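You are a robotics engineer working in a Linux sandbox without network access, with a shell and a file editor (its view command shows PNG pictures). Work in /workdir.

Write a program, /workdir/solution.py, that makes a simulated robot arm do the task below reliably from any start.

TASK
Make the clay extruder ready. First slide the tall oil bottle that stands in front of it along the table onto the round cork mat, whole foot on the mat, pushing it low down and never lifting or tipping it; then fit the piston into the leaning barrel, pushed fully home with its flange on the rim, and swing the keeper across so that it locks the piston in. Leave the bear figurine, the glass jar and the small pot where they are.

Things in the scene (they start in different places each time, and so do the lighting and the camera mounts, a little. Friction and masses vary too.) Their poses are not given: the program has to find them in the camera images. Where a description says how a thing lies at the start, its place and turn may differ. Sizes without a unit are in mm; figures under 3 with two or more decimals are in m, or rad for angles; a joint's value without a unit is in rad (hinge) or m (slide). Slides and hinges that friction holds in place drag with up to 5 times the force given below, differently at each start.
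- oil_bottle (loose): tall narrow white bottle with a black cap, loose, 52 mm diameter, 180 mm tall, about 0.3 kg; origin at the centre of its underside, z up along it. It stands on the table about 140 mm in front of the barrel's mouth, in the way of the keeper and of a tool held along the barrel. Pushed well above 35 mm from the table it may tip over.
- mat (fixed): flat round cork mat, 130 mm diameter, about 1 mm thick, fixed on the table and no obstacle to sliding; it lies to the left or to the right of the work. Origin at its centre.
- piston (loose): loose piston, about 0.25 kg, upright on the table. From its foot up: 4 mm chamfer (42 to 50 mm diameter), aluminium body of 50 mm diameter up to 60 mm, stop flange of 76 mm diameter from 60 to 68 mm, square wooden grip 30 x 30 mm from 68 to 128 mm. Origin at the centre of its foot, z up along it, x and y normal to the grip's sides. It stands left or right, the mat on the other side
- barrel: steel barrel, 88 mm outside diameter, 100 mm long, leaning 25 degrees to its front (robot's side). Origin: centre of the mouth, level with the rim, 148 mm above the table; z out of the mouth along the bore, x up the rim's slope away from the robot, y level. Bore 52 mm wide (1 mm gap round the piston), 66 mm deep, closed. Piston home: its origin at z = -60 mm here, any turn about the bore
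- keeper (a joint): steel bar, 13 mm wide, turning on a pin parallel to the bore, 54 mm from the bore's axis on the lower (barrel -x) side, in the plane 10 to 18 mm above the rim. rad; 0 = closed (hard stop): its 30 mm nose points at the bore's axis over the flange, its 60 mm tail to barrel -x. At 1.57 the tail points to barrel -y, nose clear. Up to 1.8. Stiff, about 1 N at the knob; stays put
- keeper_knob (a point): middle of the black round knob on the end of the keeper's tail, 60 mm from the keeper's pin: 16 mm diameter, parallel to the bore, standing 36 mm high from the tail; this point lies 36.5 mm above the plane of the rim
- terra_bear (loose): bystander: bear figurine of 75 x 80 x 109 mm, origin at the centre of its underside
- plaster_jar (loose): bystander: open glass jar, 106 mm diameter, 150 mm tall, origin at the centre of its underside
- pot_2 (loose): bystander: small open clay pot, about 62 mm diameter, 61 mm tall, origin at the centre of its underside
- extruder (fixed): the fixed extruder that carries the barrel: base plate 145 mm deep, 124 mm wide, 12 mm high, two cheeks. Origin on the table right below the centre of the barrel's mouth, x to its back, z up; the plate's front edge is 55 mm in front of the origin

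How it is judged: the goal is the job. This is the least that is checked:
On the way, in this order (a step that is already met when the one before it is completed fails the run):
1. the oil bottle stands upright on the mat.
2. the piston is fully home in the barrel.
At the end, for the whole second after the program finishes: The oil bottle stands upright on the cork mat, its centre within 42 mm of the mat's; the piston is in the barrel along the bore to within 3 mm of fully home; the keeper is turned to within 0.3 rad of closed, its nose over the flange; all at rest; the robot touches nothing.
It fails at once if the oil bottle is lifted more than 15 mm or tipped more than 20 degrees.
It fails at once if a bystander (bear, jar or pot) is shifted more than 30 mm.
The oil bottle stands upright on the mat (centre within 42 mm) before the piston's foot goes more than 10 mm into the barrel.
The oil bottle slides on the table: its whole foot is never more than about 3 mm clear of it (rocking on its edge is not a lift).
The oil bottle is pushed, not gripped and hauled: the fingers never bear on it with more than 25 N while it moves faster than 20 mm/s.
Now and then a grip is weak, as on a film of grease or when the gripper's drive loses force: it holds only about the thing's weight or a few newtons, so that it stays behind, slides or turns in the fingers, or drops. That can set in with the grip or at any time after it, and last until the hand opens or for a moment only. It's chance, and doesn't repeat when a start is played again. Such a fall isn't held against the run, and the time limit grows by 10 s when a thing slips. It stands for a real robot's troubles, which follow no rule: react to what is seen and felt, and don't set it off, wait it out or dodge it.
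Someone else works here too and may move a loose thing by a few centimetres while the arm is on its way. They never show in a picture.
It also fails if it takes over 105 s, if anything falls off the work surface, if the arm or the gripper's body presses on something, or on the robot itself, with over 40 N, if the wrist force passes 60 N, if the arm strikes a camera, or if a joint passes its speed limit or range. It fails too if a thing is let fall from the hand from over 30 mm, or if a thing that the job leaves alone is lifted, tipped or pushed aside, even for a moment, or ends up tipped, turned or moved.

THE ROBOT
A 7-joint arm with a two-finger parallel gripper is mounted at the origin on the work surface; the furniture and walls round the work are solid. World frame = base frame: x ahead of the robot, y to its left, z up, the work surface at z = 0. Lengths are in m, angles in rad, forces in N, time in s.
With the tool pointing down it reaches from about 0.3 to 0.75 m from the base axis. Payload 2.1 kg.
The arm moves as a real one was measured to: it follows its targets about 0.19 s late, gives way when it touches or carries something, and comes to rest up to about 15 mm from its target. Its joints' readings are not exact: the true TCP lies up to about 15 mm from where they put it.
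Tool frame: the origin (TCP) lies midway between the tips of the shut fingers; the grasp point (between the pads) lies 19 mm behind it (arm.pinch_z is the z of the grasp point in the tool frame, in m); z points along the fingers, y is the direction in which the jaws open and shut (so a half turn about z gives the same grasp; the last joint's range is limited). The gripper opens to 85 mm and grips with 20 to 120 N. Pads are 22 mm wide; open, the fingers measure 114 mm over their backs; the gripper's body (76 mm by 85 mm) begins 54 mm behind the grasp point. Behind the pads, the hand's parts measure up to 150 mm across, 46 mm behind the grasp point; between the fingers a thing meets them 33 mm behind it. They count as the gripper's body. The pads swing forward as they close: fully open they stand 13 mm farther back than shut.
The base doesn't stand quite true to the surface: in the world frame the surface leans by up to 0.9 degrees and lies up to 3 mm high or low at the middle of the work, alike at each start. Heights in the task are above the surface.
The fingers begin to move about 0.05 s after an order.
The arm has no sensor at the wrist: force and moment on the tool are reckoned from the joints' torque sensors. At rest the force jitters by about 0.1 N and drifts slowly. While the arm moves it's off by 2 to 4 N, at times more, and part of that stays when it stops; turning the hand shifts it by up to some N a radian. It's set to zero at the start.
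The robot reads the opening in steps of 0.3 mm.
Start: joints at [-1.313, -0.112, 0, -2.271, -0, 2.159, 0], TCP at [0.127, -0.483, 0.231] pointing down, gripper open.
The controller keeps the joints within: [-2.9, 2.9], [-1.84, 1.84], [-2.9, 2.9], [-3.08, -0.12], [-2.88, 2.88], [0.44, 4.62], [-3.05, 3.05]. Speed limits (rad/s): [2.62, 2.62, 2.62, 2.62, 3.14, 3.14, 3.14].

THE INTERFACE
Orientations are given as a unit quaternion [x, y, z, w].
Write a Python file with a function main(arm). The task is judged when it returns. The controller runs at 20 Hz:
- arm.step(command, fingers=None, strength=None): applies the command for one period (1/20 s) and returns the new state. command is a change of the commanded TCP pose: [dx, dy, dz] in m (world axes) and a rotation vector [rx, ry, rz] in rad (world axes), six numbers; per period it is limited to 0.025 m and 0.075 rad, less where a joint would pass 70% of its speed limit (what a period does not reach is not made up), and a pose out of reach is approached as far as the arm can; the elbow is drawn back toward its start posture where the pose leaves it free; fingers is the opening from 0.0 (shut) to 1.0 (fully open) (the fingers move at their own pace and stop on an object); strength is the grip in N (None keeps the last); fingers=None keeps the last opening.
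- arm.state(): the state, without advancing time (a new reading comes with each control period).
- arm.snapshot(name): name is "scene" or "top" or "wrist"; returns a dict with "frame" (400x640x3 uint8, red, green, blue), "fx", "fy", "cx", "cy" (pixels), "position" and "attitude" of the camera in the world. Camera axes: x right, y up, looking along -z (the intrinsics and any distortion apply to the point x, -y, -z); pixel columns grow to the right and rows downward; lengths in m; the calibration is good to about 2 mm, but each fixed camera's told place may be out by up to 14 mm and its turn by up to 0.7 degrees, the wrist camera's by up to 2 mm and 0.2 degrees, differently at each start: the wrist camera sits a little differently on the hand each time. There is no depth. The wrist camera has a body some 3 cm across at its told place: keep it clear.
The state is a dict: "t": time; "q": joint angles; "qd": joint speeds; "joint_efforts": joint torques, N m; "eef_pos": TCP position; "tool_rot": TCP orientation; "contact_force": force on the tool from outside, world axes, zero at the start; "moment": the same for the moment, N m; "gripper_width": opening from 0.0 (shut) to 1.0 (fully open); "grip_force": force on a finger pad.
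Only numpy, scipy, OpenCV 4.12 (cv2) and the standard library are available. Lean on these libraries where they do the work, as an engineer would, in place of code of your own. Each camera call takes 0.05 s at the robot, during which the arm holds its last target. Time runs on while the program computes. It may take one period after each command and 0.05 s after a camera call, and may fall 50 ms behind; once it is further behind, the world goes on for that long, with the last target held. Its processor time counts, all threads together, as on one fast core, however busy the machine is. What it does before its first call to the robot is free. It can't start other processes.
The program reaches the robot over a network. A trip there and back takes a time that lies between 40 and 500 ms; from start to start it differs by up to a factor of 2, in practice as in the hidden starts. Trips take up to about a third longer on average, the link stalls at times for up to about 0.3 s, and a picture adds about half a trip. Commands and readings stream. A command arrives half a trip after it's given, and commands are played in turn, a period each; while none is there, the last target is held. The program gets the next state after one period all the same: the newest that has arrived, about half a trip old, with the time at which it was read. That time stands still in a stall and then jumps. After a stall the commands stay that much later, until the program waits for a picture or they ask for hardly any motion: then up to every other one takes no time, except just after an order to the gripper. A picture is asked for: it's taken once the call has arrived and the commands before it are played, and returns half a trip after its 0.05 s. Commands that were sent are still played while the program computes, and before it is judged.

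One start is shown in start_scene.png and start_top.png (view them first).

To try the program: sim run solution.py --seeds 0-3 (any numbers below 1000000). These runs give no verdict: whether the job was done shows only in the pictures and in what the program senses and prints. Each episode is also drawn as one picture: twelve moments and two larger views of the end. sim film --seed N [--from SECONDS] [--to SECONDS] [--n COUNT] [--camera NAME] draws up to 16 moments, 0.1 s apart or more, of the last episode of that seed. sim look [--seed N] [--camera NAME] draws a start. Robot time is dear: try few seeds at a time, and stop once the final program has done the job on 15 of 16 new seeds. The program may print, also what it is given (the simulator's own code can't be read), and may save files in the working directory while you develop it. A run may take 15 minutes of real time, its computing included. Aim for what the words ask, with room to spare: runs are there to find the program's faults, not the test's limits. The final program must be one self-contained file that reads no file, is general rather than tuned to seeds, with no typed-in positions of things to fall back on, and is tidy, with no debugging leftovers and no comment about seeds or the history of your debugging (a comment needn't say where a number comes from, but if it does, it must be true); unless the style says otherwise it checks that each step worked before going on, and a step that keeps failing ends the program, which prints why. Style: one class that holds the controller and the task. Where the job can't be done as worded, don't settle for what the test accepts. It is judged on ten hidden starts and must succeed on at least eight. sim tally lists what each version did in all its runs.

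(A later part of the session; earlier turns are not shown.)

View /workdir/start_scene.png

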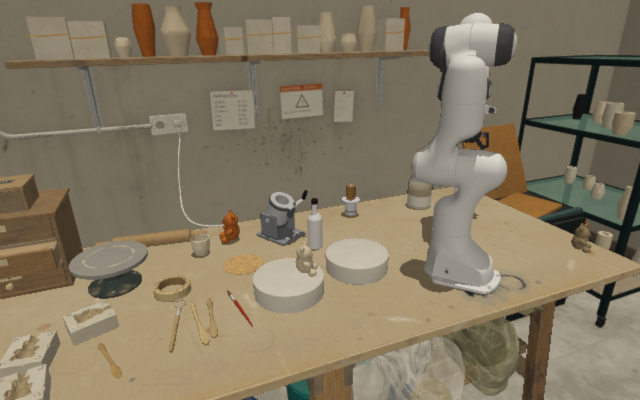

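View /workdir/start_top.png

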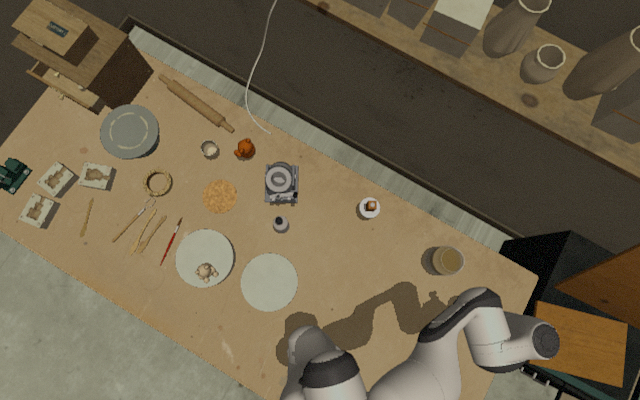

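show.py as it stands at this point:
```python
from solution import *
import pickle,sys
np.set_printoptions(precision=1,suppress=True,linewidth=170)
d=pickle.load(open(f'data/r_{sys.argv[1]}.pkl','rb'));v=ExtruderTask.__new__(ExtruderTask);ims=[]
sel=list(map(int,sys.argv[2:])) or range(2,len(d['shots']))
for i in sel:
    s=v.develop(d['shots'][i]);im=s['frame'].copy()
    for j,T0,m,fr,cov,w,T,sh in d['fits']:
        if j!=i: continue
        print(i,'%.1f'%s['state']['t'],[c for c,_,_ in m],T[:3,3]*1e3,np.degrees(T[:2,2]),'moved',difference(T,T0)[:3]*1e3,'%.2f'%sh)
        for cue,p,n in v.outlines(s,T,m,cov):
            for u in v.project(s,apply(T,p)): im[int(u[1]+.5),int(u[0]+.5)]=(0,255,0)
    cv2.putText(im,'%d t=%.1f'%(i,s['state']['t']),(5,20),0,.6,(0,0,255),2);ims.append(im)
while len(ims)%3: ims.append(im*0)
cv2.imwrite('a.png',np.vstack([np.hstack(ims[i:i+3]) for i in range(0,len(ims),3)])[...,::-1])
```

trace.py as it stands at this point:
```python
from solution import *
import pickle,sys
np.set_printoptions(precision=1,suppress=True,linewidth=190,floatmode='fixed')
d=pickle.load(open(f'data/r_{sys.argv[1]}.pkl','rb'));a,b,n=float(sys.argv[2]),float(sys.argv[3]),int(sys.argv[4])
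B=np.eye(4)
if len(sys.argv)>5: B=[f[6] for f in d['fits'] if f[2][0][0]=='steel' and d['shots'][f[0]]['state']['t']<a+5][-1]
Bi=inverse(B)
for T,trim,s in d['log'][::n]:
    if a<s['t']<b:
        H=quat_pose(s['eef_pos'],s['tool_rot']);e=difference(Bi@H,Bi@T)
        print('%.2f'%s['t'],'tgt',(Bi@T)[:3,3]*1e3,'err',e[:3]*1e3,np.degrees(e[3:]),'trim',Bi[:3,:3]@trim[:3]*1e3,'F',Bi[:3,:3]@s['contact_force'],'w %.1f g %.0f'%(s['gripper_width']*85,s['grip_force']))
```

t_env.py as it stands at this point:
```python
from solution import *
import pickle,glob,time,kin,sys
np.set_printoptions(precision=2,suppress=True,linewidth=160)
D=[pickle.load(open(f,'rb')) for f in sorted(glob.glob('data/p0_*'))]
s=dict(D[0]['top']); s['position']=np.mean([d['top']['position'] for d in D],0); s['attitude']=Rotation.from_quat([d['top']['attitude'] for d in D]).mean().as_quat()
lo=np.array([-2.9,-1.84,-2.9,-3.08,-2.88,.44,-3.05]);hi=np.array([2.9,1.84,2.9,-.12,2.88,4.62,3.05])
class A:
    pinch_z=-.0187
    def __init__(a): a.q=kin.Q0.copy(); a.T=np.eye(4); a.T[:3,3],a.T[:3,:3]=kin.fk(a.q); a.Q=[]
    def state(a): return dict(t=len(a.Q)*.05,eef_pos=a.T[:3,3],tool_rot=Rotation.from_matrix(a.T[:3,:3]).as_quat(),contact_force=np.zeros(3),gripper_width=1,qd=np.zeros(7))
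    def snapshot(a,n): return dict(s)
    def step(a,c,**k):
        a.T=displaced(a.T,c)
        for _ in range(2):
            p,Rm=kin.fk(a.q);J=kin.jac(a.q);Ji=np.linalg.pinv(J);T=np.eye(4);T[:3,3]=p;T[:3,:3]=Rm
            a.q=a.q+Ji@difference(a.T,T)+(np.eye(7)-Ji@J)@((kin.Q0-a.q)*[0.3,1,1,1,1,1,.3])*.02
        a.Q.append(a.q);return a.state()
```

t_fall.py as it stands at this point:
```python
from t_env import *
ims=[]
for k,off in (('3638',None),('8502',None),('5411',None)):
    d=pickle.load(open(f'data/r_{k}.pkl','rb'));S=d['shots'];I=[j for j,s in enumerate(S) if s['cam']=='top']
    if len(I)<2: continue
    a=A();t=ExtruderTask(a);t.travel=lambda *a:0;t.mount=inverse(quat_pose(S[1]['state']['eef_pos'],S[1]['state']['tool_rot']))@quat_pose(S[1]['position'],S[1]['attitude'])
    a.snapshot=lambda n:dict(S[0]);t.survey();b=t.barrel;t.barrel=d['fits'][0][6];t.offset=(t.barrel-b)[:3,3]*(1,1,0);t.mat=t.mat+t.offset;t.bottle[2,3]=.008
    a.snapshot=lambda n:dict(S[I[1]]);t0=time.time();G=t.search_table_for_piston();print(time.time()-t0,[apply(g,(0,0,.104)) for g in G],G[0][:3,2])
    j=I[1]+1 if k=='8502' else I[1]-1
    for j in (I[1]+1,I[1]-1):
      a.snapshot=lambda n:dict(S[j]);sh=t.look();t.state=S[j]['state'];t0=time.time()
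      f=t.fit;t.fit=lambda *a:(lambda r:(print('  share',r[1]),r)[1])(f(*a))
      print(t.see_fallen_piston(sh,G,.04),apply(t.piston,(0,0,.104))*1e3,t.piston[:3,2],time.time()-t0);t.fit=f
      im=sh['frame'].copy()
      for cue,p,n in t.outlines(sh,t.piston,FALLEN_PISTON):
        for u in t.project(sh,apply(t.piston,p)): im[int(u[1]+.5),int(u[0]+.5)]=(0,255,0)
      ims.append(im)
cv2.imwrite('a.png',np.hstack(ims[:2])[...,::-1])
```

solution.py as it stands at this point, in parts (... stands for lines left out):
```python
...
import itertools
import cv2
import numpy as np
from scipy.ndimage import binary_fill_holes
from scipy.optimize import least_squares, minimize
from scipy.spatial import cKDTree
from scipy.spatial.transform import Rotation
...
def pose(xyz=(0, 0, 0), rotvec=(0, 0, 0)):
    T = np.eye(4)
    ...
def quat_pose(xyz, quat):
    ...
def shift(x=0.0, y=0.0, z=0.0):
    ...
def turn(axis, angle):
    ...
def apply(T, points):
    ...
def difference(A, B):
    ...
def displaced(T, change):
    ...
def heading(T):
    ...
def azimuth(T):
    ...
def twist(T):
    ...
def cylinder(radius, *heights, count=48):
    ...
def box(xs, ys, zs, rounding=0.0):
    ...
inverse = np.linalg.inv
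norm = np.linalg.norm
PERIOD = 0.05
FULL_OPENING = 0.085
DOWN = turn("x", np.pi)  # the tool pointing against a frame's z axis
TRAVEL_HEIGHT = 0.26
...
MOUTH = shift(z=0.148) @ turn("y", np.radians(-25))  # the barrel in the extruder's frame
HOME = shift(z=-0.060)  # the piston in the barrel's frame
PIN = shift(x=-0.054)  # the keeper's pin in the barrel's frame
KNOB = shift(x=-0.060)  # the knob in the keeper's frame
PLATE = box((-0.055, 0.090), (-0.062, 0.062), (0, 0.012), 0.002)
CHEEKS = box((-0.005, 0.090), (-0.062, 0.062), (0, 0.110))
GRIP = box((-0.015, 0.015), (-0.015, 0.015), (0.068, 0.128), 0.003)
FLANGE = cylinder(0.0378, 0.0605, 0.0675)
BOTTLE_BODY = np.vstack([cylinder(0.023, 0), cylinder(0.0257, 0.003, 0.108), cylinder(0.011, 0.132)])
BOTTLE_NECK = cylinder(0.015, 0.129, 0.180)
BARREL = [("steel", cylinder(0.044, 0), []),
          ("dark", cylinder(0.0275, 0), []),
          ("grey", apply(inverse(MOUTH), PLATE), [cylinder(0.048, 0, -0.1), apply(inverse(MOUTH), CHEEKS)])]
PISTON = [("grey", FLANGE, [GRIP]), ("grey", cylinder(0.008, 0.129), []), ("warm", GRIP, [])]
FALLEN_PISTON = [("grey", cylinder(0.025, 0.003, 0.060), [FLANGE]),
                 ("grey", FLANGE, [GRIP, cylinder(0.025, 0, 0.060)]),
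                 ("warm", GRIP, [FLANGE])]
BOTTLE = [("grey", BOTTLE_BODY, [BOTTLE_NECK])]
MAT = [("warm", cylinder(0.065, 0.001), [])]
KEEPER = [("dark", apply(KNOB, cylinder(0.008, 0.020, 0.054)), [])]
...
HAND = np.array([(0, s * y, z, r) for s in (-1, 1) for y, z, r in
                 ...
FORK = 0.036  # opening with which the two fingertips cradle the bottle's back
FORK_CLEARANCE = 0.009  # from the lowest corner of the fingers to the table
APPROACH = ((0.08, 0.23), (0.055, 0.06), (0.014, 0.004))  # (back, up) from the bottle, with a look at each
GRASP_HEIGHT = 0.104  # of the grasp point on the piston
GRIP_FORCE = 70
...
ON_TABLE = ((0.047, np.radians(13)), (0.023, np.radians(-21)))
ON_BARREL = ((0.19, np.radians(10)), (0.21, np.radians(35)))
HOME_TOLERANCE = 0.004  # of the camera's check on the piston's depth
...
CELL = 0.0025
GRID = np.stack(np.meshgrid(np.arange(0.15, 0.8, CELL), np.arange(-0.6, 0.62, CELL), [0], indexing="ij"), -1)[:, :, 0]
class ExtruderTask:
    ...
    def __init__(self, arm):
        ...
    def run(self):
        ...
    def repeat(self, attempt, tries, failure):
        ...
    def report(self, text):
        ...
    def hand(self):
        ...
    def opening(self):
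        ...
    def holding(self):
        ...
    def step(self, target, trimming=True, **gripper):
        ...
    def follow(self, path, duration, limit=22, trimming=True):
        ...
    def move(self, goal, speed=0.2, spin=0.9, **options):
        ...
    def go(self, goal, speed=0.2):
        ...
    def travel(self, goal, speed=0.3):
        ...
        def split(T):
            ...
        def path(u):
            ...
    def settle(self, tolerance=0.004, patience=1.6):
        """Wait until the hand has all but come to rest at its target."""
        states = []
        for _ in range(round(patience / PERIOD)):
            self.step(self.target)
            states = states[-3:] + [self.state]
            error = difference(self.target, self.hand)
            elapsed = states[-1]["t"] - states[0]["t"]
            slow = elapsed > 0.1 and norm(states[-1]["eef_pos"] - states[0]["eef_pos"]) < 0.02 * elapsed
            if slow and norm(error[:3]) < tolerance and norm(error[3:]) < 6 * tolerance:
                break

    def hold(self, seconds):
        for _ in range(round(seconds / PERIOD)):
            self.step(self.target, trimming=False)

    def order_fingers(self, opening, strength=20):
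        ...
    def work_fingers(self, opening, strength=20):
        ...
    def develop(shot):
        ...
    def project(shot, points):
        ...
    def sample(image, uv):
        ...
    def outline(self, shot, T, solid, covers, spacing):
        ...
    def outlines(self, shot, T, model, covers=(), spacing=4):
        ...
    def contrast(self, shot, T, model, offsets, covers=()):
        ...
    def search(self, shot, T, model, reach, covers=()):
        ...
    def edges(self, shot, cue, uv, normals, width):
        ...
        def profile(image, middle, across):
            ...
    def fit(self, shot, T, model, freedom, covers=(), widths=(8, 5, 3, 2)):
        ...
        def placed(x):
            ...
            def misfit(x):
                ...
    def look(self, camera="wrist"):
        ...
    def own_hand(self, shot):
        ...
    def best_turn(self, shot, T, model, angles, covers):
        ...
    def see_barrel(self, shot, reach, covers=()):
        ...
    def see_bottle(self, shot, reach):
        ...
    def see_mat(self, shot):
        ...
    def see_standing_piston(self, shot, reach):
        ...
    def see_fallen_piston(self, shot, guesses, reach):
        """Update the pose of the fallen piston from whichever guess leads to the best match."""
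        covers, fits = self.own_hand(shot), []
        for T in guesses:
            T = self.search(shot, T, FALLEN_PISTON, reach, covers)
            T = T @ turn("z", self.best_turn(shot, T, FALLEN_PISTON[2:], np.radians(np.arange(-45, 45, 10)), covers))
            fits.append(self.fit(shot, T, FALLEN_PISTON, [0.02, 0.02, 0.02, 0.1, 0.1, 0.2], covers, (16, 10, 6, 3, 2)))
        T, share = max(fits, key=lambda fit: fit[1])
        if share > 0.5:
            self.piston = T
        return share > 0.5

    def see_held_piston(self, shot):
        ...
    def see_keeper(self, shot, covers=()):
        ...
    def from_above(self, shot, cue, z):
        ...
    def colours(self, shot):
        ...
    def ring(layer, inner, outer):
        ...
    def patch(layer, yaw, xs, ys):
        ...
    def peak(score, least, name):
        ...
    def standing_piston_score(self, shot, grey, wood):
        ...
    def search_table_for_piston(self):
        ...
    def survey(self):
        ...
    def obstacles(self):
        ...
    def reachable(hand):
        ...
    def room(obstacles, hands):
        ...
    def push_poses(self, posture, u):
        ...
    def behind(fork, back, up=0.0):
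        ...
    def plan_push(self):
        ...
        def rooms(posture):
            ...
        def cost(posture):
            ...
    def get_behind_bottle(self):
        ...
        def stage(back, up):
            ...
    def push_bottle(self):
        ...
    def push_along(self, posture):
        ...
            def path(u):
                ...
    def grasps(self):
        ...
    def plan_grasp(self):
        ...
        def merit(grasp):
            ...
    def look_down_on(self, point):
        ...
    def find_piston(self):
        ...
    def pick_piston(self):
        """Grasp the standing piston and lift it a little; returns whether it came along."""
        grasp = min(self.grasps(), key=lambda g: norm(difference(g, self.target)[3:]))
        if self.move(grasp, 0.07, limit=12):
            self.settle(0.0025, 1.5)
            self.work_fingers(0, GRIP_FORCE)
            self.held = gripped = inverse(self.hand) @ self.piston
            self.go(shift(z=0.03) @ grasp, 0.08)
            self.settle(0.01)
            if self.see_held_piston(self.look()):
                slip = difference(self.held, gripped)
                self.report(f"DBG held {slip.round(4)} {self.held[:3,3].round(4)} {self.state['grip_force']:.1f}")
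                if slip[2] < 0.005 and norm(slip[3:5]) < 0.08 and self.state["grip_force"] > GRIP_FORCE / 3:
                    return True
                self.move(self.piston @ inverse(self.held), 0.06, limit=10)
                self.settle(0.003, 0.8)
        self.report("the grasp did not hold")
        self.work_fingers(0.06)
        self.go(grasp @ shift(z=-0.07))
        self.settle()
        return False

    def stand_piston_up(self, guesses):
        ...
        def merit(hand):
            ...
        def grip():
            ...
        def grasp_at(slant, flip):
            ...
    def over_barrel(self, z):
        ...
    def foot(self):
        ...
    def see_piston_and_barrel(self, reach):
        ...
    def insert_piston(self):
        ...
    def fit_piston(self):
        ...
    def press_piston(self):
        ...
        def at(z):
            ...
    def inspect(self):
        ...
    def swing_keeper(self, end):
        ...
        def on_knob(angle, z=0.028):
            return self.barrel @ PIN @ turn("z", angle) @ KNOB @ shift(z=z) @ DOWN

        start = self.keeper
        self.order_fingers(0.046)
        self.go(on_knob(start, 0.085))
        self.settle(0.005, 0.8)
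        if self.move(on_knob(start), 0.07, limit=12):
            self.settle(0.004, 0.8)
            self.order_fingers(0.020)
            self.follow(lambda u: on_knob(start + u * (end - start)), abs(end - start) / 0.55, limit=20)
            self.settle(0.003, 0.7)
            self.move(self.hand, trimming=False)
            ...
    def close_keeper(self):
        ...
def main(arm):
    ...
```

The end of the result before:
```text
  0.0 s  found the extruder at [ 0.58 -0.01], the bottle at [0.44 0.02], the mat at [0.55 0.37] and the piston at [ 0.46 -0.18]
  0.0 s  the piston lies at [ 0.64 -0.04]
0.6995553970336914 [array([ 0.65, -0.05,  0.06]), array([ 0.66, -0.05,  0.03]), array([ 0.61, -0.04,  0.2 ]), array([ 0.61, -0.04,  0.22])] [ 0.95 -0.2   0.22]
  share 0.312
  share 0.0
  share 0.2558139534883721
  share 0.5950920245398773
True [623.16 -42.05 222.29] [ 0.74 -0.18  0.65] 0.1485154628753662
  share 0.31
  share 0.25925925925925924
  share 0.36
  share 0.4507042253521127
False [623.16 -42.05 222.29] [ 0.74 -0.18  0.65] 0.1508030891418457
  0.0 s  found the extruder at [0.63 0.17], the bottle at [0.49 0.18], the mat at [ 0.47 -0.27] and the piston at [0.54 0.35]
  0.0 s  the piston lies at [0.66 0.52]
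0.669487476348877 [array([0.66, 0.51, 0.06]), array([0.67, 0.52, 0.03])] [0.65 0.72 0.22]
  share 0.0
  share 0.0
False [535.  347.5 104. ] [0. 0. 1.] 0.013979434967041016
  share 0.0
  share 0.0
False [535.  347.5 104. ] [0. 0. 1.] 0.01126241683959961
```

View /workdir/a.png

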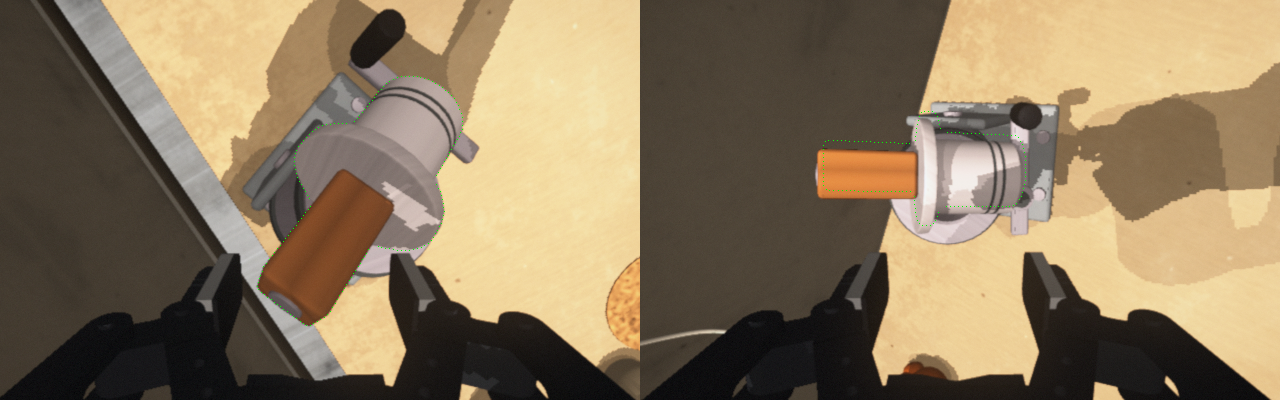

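```bash
cd /workdir; cat solution.py dev_tail.py drop_tail.py > drop.py; sim run drop.py --seeds 0,4,48 | grep -v "DBG [Th]"
```

```text
seed 0: stopped at 105.01 s: out of time (105.01 s, 1.84 s of it while the program computed)
  peaks (forces smoothed over 0.04 s; joint_speed as a share of its limit): {'wrist_N': 14.45, 'joint_speed': 0.72}
  printed:
      0.7 s  found the extruder at [ 0.59  -0.033], the bottle at [0.458 0.007], the mat at [ 0.445 -0.24 ] and the piston at [0.55  0.342]
      5.0 s  room for the push: 32 mm, and 100 mm to the piston
     22.1 s  the bottle stands 6 mm from the middle of the mat
    DROP at 40.2667 [ 0.52975964 -0.01905816  0.28633476]
     43.0 s  DBG False held [-0.0008 -0.0026  0.0833] [0.004 0.005] foot [-0.     -0.0005  0.0141] 0.0
     43.0 s  the piston slipped out of the hand
     45.3 s  DBG inspect 0.00 gap 9.0 keeper 1.7365476223068939
     48.5 s  the piston lies at [0.468 0.2  ]
     93.2 s  DBG in [-0.0015  0.0048 -0.0592]
     97.5 s  DBG inspect 1.00 gap -1.0 keeper 1.7301580795215088
seed 4: ran (66.42 s, 3.46 s of it while the program computed)
  peaks (forces smoothed over 0.04 s; joint_speed as a share of its limit): {'wrist_N': 4.13, 'joint_speed': 0.43}
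  printed:
      0.7 s  found the extruder at [ 0.578 -0.005], the bottle at [0.443 0.017], the mat at [0.545 0.372] and the piston at [ 0.463 -0.18 ]
      7.2 s  room for the push: 32 mm, and 60 mm to the piston
     27.1 s  the bottle stands 4 mm from the middle of the mat
    DROP at 41.5417 [ 0.53283036 -0.07136259  0.28296977]
     43.0 s  the piston slipped out of the hand
     45.4 s  DBG inspect 0.00 gap 21.0 keeper 1.5877537469036545
     48.6 s  the piston lies at [ 0.64  -0.033]
     52.2 s  the fallen piston isn't seen
     54.6 s  the piston lies at [ 0.643 -0.033]
     58.7 s  the fallen piston isn't seen
     61.1 s  the piston lies at [ 0.64  -0.033]
     64.8 s  the fallen piston isn't seen
     64.8 s  stopped: the piston did not get home in 4 tries
    key 8502
seed 48: ran (104.22 s, 1.78 s of it while the program computed)
  peaks (forces smoothed over 0.04 s; joint_speed as a share of its limit): {'wrist_N': 19.32, 'joint_speed': 0.49}; upsets: ['piston was moved 16 mm at 4.8 s']
  printed:
      0.6 s  found the extruder at [ 0.588 -0.035], the bottle at [ 0.448 -0.035], the mat at [0.558 0.347] and the piston at [ 0.475 -0.323]
      6.0 s  room for the push: 32 mm, and 61 mm to the piston
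     27.8 s  the bottle stands 3 mm from the middle of the mat
    DROP at 41.0167 [ 0.48528538 -0.30903659  0.29137208]
     43.7 s  the piston slipped out of the hand
     46.9 s  the piston lies at [ 0.355 -0.38 ]
     87.6 s  DBG in [ 0.0006  0.0023 -0.0605]
     90.7 s  DBG inspect 1.00 gap -0.7 keeper 1.6846950686739417
    102.7 s  DBG inspect 1.00 gap 1.0 keeper -0.000810406425749685
    102.7 s  done: bottle on the mat, piston home, keeper closed
    key 4283
seed 0 drawn, picture: /workdir/pics/film_25_0.png
seed 4 drawn, picture: /workdir/pics/film_25_4.png
seed 48 drawn, picture: /workdir/pics/film_25_48.png
3 run
```

```bash
cd /workdir; python3 show.py 8502 12 13 14 15 16 17
```

View /workdir/a.png

```bash
cd /workdir; sim film --seed 0 --from 47 --to 80 --n 16; python3 trace.py 4283 46 76 12 | cut -c1-150
```

```text
12 45.4 ['steel', 'grey'] [601.1 -12.3 158.9] [-25.7   4.4] moved [-1.5  0.7  4.4] 0.73
12 45.4 ['grey', 'warm'] [618.6 -15.2 124.2] [-25.7   4.4] moved [0. 0. 0.] 0.00
12 45.4 ['dark'] [559.5  -5.  122.7] [-25.7   4.4] moved [  5.9  -0.  -11.7] 1.00
14 52.2 ['grey', 'grey', 'warm'] [553.4 -17.  157.7] [ 31.4 -13.3] moved [  8.5 -38.  122.6] 0.47
14 52.2 ['grey', 'grey', 'warm'] [589.4 -55.8  63.4] [50.8 -8.9] moved [ 6.8 -3.6 -8.4] 0.25
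14 52.2 ['grey', 'grey', 'warm'] [540.2 -18.7 169.1] [ 53.3 -10.1] moved [  2.   -3.1 -14.4] 0.47
14 52.2 ['grey', 'grey', 'warm'] [553.2 -17.  157.7] [ 31.7 -13.2] moved [ 9.6  6.5 -4.1] 0.46
16 58.7 ['grey', 'grey', 'warm'] [539.6 -13.7 149.9] [ 53.9 -10.2] moved [ -4.3 -31.6 114.7] 0.41
16 58.7 ['grey', 'grey', 'warm'] [586.1 -58.6  70.9] [52.7 -2.4] moved [ 3.9 -6.4 -0.9] 0.19
16 58.7 ['grey', 'grey', 'warm'] [540.3 -19.7 167.9] [52.8 -9.5] moved [  4.3  -4.4 -15.6] 0.46
16 58.7 ['grey', 'grey', 'warm'] [553.1 -17.7 157.1] [ 31.4 -13. ] moved [17.2  2.9 -4.8] 0.46
```

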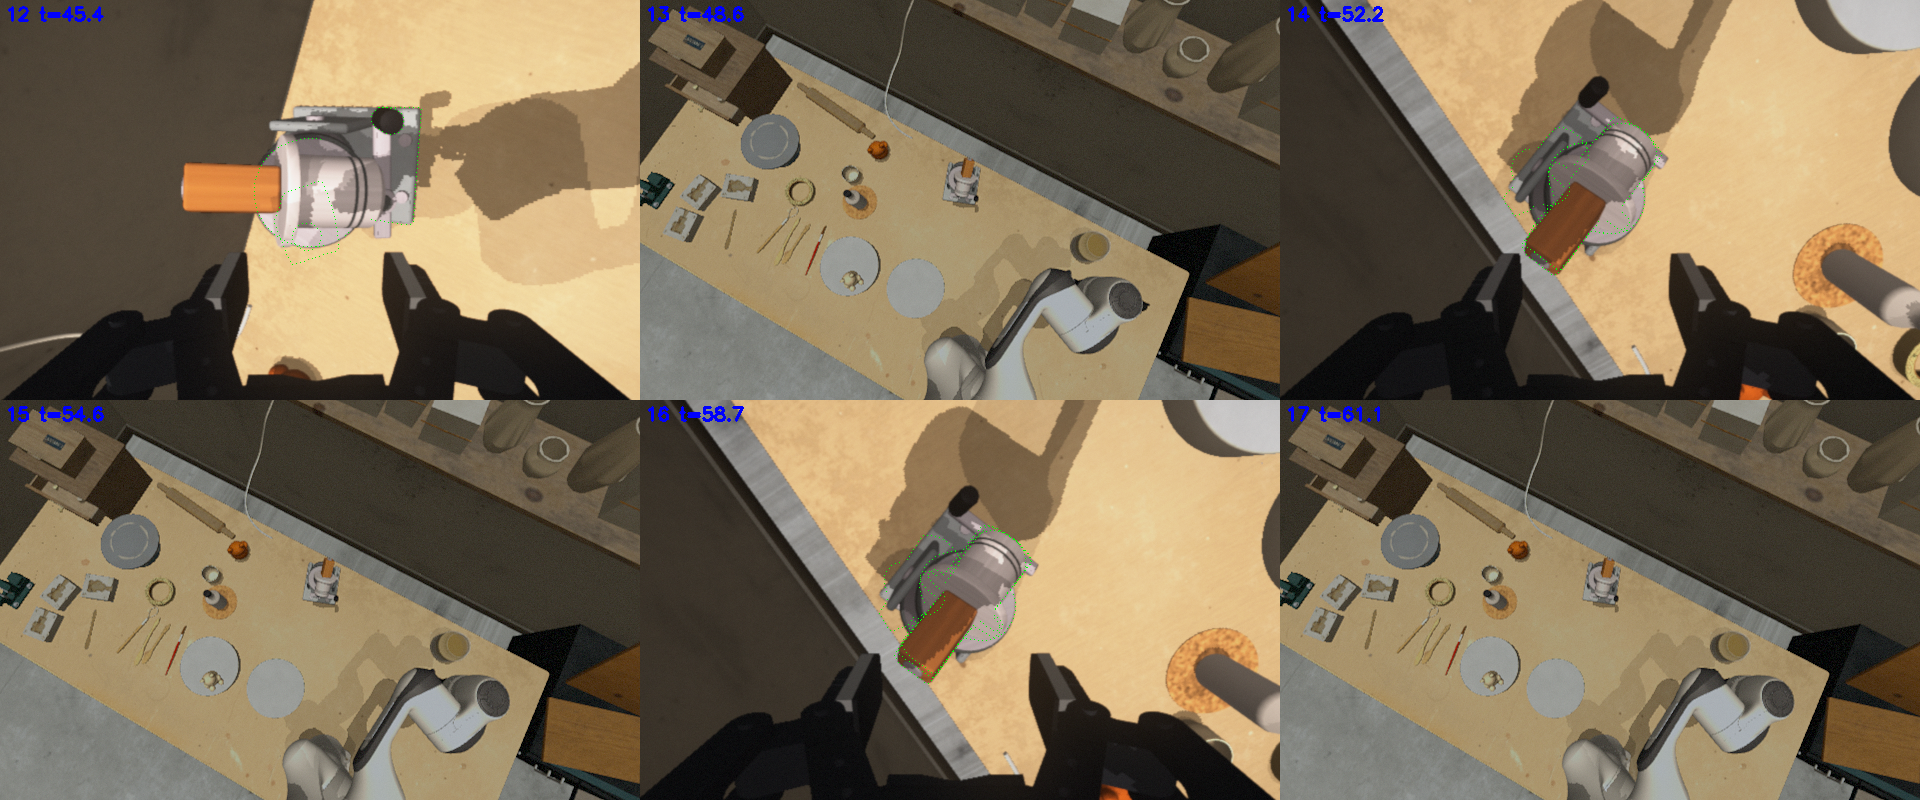

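```text
picture: /workdir/pics/part_1_0.png
46.38 tgt [ 214.7 -317.7  299.4] err [54.9 16.5 -3.2] [-3.3 -2.3 21.9] trim [-3.6 -1.1  7.5] F [ 0.1  0.9 -1.3] w 60.1 g 0
48.01 tgt [ 251.9 -339.7  279.0] err [-45.5  19.7  21.3] [ -0.4  -0.0 -15.1] trim [-3.1 -0.1  7.3] F [-1.6 -0.3  1.5] w 60.1 g 0
48.61 tgt [ 368.6 -365.9  235.3] err [-90.6  25.3  35.8] [ -0.6   0.4 -24.3] trim [-2.6 -2.8  4.7] F [0.2 1.0 0.5] w 60.1 g 0
49.19 tgt [ 373.2 -366.3  230.0] err [-15.9   5.9  11.9] [-0.2  1.0 -3.9] trim [-1.1 -6.6  2.4] F [ 0.2  1.8 -0.3] w 60.1 g 0
50.38 tgt [ 367.6 -371.2  251.4] err [ -0.0   1.6 -20.9] [-2.4  4.5 -7.0] trim [ 2.7 -6.4  1.8] F [-1.6  2.2 -0.2] w 60.1 g 0
50.99 tgt [ 341.6 -391.7  243.6] err [23.0  4.6 11.9] [ -1.9  13.7 -19.1] trim [ 2.9 -3.2  3.6] F [-0.6  2.7 -1.0] w 60.1 g 0
51.53 tgt [ 335.7 -396.0  156.5] err [ 1.1  0.3 61.0] [ 1.2  2.0 -2.6] trim [0.8 0.4 4.9] F [-0.8  1.2  0.5] w 60.1 g 0
52.20 tgt [ 335.7 -396.0   80.3] err [ 0.7  3.4 59.9] [ 0.5 -0.1  0.5] trim [ 3.0 -1.1  4.0] F [-2.1  1.0  1.6] w 60.1 g 0
52.79 tgt [ 335.7 -396.0   80.3] err [1.3 4.5 2.6] [0.3 0.0 0.5] trim [ 2.3 -4.9  3.7] F [-2.5  2.7 -0.8] w 60.1 g 0
53.79 tgt [ 339.8 -393.2   72.9] err [-3.5 -3.3 10.9] [-1.2  1.3 -0.4] trim [ 1.4 -6.4  0.7] F [-3.2  2.6 -0.0] w 60.1 g 0
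54.41 tgt [ 358.7 -380.2   39.2] err [-15.2  -7.6  27.1] [-4.1  5.8 -1.1] trim [ 0.5 -7.0 -2.0] F [-2.1  3.3  0.7] w 60.1 g 0
54.99 tgt [ 364.2 -376.4   29.3] err [-7.4 -1.5  0.6] [-1.3  2.3 -0.2] trim [ 3.7 -8.8  0.2] F [-1.1  3.6  0.2] w 60.1 g 0
55.60 tgt [ 364.2 -376.4   29.3] err [ 0.0 -4.1 -0.6] [-0.3  0.6 -0.0] trim [ 6.2 -6.8  3.2] F [-2.7  3.0  0.1] w 60.1 g 0
56.22 tgt [ 364.2 -376.4   29.3] err [ 1.8 -4.4  1.8] [-0.0 -0.1 -0.3] trim [ 6.1 -5.8  3.2] F [-4.4  2.0 -0.3] w 34.5 g 0
56.81 tgt [ 364.2 -376.4   72.7] err [  2.2  -4.3 -41.3] [ 0.3 -0.5 -0.4] trim [ 5.0 -3.6  2.3] F [-3.5  1.4 -0.6] w 28.3 g 69
57.42 tgt [ 364.2 -376.4  216.8] err [  11.6  -11.3 -109.1] [-0.2 -2.0  0.5] trim [1.7 0.3 1.3] F [ 0.3  1.5 -3.3] w 28.3 g 69
58.00 tgt [ 377.0 -372.1  251.4] err [ -7.8  -7.5 -18.8] [  4.9 -10.4  -0.9] trim [-2.2  4.1  1.7] F [-3.3  1.9 -1.7] w 28.3 g 69
58.61 tgt [ 420.8 -354.3  260.0] err [-46.1  -9.6 -17.2] [ 20.5 -25.7  -3.3] trim [-2.5  3.6  3.7] F [-2.0 -0.5 -2.3] w 28.3 g 69
59.22 tgt [ 464.1 -331.8  265.6] err [-45.7  -5.1  -6.5] [ 21.5 -24.4  -3.3] trim [ 1.3 -0.2  6.6] F [-4.8 -0.5 -1.7] w 28.3 g 69
59.82 tgt [ 494.2 -313.1  273.5] err [-31.7  -8.0  -5.8] [ 16.4 -16.1  -2.8] trim [ 5.1 -4.1  6.1] F [-4.0 -0.1 -1.9] w 28.3 g 69
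60.41 tgt [ 494.2 -313.1  170.8] err [ 3.2 -1.3 88.9] [ 1.7 -1.9 -1.0] trim [ 5.9 -7.0  7.5] F [-1.4  2.1 -3.1] w 28.3 g 69
61.02 tgt [ 494.2 -313.1  124.9] err [ 2.9 -7.5 30.5] [ 0.5 -0.7 -1.2] trim [ 2.6 -3.5  9.2] F [-2.2  0.8 -4.2] w 28.3 g 69
61.61 tgt [ 494.2 -313.1  102.2] err [ 2.9 -3.2 25.2] [-0.7 -0.5 -0.7] trim [1.1 0.3 8.1] F [-3.8  0.1 -4.5] w 28.3 g 69
62.22 tgt [ 494.2 -313.1   91.5] err [ 2.7  0.7 16.2] [-0.2 -1.0 -0.4] trim [-0.9  1.6  6.5] F [-3.6  0.0 -2.9] w 28.3 g 69
62.81 tgt [ 495.6 -311.7   99.0] err [0.8 1.6 5.8] [ 0.0 -1.0 -0.5] trim [-0.9  1.6  6.5] F [-3.0 -0.0 -3.1] w 28.3 g 69
63.42 tgt [ 496.8 -310.6  104.8] err [-0.2  0.8  2.4] [-0.5 -0.6 -0.2] trim [-0.9  1.6  6.5] F [-1.8  0.5 -3.2] w 30.7 g 5
64.02 tgt [ 503.9 -303.7  108.7] err [-7.6 -5.8  3.6] [-1.3 -0.5 -0.2] trim [-0.9  1.3  5.2] F [-4.6  1.3 -1.4] w 60.1 g 0
64.62 tgt [ 536.7 -271.6  130.4] err [-30.4 -26.2 -15.5] [-0.3 -0.7  0.4] trim [1.4 1.1 1.4] F [-5.1  0.7 -2.1] w 60.1 g 0
65.21 tgt [ 536.7 -271.6  215.6] err [ -0.4  -0.8 -81.2] [ 0.2 -0.2  0.9] trim [ 3.3 -0.0 -0.9] F [-3.4  1.8 -3.0] w 60.1 g 0
65.82 tgt [ 528.1 -279.6  256.7] err [ 14.3   6.3 -42.6] [-4.2 12.7  3.8] trim [ 1.0  2.9 -1.3] F [-4.0  1.3 -0.7] w 60.1 g 0
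66.42 tgt [ 504.6 -299.6  260.0] err [34.2 14.5 -3.5] [-12.8  29.6  14.5] trim [-2.9  4.9  0.4] F [-0.5  3.9 -1.5] w 60.1 g 0
67.01 tgt [ 487.6 -312.8  230.0] err [18.2  0.6 30.6] [-11.1  19.0  12.3] trim [-6.7  8.7 -1.7] F [-2.3  2.9 -1.9] w 60.1 g 0
67.61 tgt [ 487.6 -312.8  230.0] err [-9.1  0.2 -6.6] [-0.4  2.6  0.7] trim [-5.2 12.4  1.2] F [-2.7  0.1 -1.9] w 60.1 g 0
68.70 tgt [ 487.5 -312.8  228.7] err [-4.2  6.4  0.8] [0.1 0.7 1.8] trim [-1.4  9.5  4.2] F [-1.9  1.7 -1.0] w 60.1 g 0
69.29 tgt [ 486.4 -312.8  192.7] err [-1.3  5.4 33.2] [ 0.2  0.6 20.6] trim [2.0 5.6 3.9] F [-1.4  1.5 -0.9] w 60.1 g 0
69.89 tgt [ 485.2 -312.8  154.6] err [-0.8  3.3 29.2] [ 0.1  0.3 18.9] trim [4.2 1.8 1.2] F [-1.1  0.1  0.0] w 60.1 g 0
70.51 tgt [ 485.1 -312.8  151.9] err [0.2 0.7 0.8] [0.1 0.1 1.7] trim [4.9 0.0 1.2] F [-1.0 -0.3 -0.3] w 60.1 g 0
71.47 tgt [ 485.7 -312.0  133.2] err [ 0.6 -0.1 19.1] [ 0.3 -0.2  0.6] trim [ 4.3 -0.4  1.2] F [-0.4  0.6 -0.8] w 60.1 g 0
72.08 tgt [ 487.0 -310.5   94.9] err [-0.1 -0.4 28.4] [ 0.1 -0.1 -0.2] trim [ 2.8 -1.1  1.3] F [-0.5 -1.3 -1.3] w 60.1 g 0
72.66 tgt [ 487.2 -310.3   90.7] err [-0.1  0.2  2.4] [ 0.1  0.1 -0.3] trim [ 2.4 -1.5  0.8] F [-2.0 -0.5  1.0] w 60.1 g 0
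73.28 tgt [ 487.2 -310.3   90.7] err [0.8 0.6 1.1] [ 0.3 -0.2 -0.4] trim [ 2.4 -1.6  0.8] F [-2.1 -0.5  0.9] w 34.5 g 0
73.88 tgt [ 487.2 -310.3  107.6] err [  1.1   0.4 -15.7] [ 0.3 -0.3 -0.4] trim [ 1.7 -1.8  0.3] F [-1.4  1.1  5.5] w 29.1 g 70
74.47 tgt [ 487.2 -310.3  120.7] err [  2.9  -1.0 -19.0] [-0.3 -0.6  0.0] trim [ 0.2 -2.0  1.4] F [-1.3  0.1 -2.3] w 29.1 g 69
75.47 tgt [ 487.2 -310.3  143.5] err [ -0.5   0.1 -31.0] [-0.1 -0.2  0.1] trim [-1.2 -1.3  5.3] F [-2.1 -0.1 -4.1] w 29.1 g 69
```

View /workdir/pics/part_1_0.png

```bash
cd /workdir; python3 - <<'E'
s=open('solution.py').read()
def rep(a,b):
    global s
    assert a in s,a
    s=s.replace(a,b)
rep('''            fits.append(self.fit(shot, T, FALLEN_PISTON, [0.02, 0.02, 0.02, 0.1, 0.1, 0.2], covers, (16, 10, 6, 3, 2)))
        T, share = max(fits, key=lambda fit: fit[1])
        if share > 0.5:
            self.piston = T
        return share > 0.5
''','''            T, share = self.fit(shot, T, FALLEN_PISTON, [0.02, 0.02, 0.02, 0.1, 0.1, 0.2], covers, (16, 10, 6, 3, 2))
            # Against the steel of the extruder only the grip stands out, so it counts for half.
            _, grip_share = self.fit(shot, T, FALLEN_PISTON[2:], np.zeros(6), covers, (2,))
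            fits.append((T, (share + grip_share) / 2))
        T, share = max(fits, key=lambda fit: fit[1])
        if share > 0.62:
            self.piston = T
        return share > 0.62
''')
rep('''            if slow and norm(error[:3]) < tolerance and norm(error[3:]) < 6 * tolerance:
                break
''','''            if slow and norm(error[:3]) < tolerance and norm(error[3:]) < 6 * tolerance:
                break
        else:
            if slow and (norm(error[:3]) > 0.015 or norm(error[3:]) > 0.08):
                # The robot has cut commands short at a joint's speed limit: send what is missing again.
                self.sent = displaced(self.sent, -error)
                self.hold(1.2)
''')
rep('''            self.settle(0.003, 0.7)
            self.move(self.hand''','''            self.hold(0.6)
            self.move(self.hand''')
rep("                self.settle(0.003, 0.8)\n","                self.hold(0.6)\n")
open('solution.py','w').write(s)
E
cat > t_fall.py <<'E'
from t_env import *
d=pickle.load(open(f'data/r_8502.pkl','rb'));S=d['shots'];I=[j for j,s in enumerate(S) if s['cam']=='top']
a=A();t=ExtruderTask(a);t.travel=lambda *a:0
a.snapshot=lambda n:dict(S[0 if n=='wrist' else 1]);t.survey();b=t.barrel;t.barrel=d['fits'][0][6];t.offset=(t.barrel-b)[:3,3]*(1,1,0);t.mat=t.mat+t.offset;t.bottle[2,3]=.008
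for i in I[1:]:
    a.snapshot=lambda n:dict(S[i]);G=t.search_table_for_piston()
    a.snapshot=lambda n:dict(S[i+1]);sh=t.look();t.state=S[i+1]['state']
    f=t.fit;t.fit=lambda *a:(lambda r:(print('  share %.2f'%r[1],apply(r[0],(0,0,.104))*1e3,r[0][:3,2]),r)[1])(f(*a))
    print(t.see_fallen_piston(sh,G,.04),apply(t.piston,(0,0,.104))*1e3,t.piston[:3,2]);t.fit=f
E
python3 t_fall.py
```

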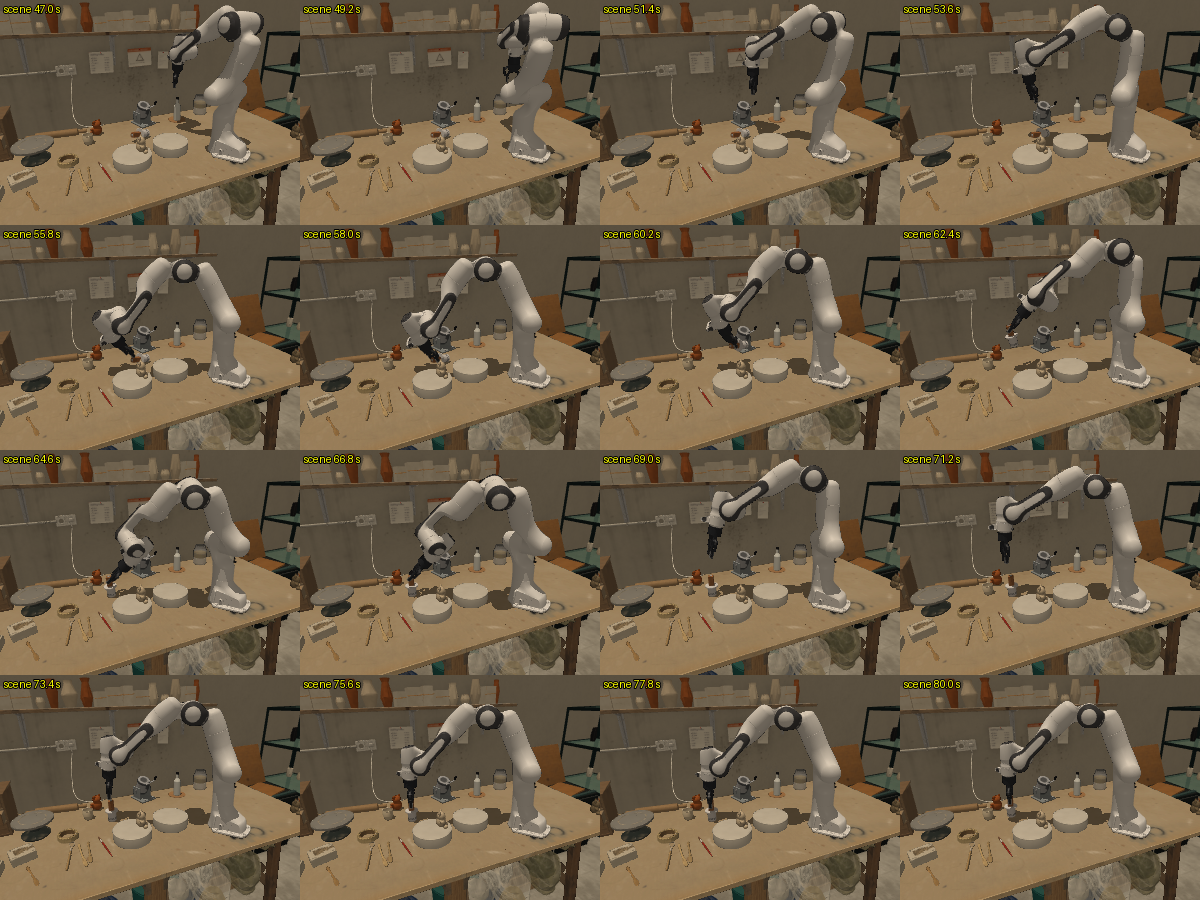

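```text
  0.0 s  found the extruder at [ 0.58 -0.01], the bottle at [0.44 0.02], the mat at [0.55 0.37] and the piston at [ 0.46 -0.18]
  0.0 s  the piston lies at [ 0.64 -0.03]
  share 0.44 [612.12 -39.33 233.32] [ 0.57 -0.23  0.79]
  share 0.64 [612.12 -39.33 233.32] [ 0.57 -0.23  0.79]
  share 0.30 [692.93 -71.44  -9.69] [ 0.91 -0.14 -0.4 ]
  share 0.00 [692.93 -71.44  -9.69] [ 0.91 -0.14 -0.4 ]
  share 0.47 [636.57 -34.84 191.99] [ 0.91 -0.19  0.36]
  share 0.84 [636.57 -34.84 191.99] [ 0.91 -0.19  0.36]
  share 0.48 [611.38 -40.47 239.8 ] [ 0.56 -0.23  0.8 ]
  share 0.65 [611.38 -40.47 239.8 ] [ 0.56 -0.23  0.8 ]
True [636.57 -34.84 191.99] [ 0.91 -0.19  0.36]
  0.0 s  the piston lies at [ 0.64 -0.03]
  share 0.43 [637.62 -30.45 174.34] [ 0.94 -0.18  0.3 ]
  share 0.69 [637.62 -30.45 174.34] [ 0.94 -0.18  0.3 ]
  share 0.32 [681.32 -73.01  17.28] [ 0.84 -0.15 -0.52]
  share 0.00 [681.32 -73.01  17.28] [ 0.84 -0.15 -0.52]
  share 0.47 [636.19 -36.95 204.48] [ 0.92 -0.17  0.35]
  share 0.87 [636.19 -36.95 204.48] [ 0.92 -0.17  0.35]
  share 0.45 [610.1  -41.44 240.8 ] [ 0.55 -0.23  0.8 ]
  share 0.62 [610.1  -41.44 240.8 ] [ 0.55 -0.23  0.8 ]
True [636.19 -36.95 204.48] [ 0.92 -0.17  0.35]
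  0.0 s  the piston lies at [ 0.64 -0.03]
  share 0.44 [610.73 -38.81 231.1 ] [ 0.55 -0.24  0.8 ]
  share 0.59 [610.73 -38.81 231.1 ] [ 0.55 -0.24  0.8 ]
  share 0.19 [687.08 -72.26  12.27] [ 0.91 -0.16 -0.39]
  share 0.00 [687.08 -72.26  12.27] [ 0.91 -0.16 -0.39]
  share 0.49 [636.91 -36.86 202.42] [ 0.93 -0.18  0.32]
  share 0.89 [636.91 -36.86 202.42] [ 0.93 -0.18  0.32]
  share 0.48 [610.58 -41.04 241.18] [ 0.55 -0.23  0.8 ]
  share 0.66 [610.58 -41.04 241.18] [ 0.55 -0.23  0.8 ]
True [636.91 -36.86 202.42] [ 0.93 -0.18  0.32]
```

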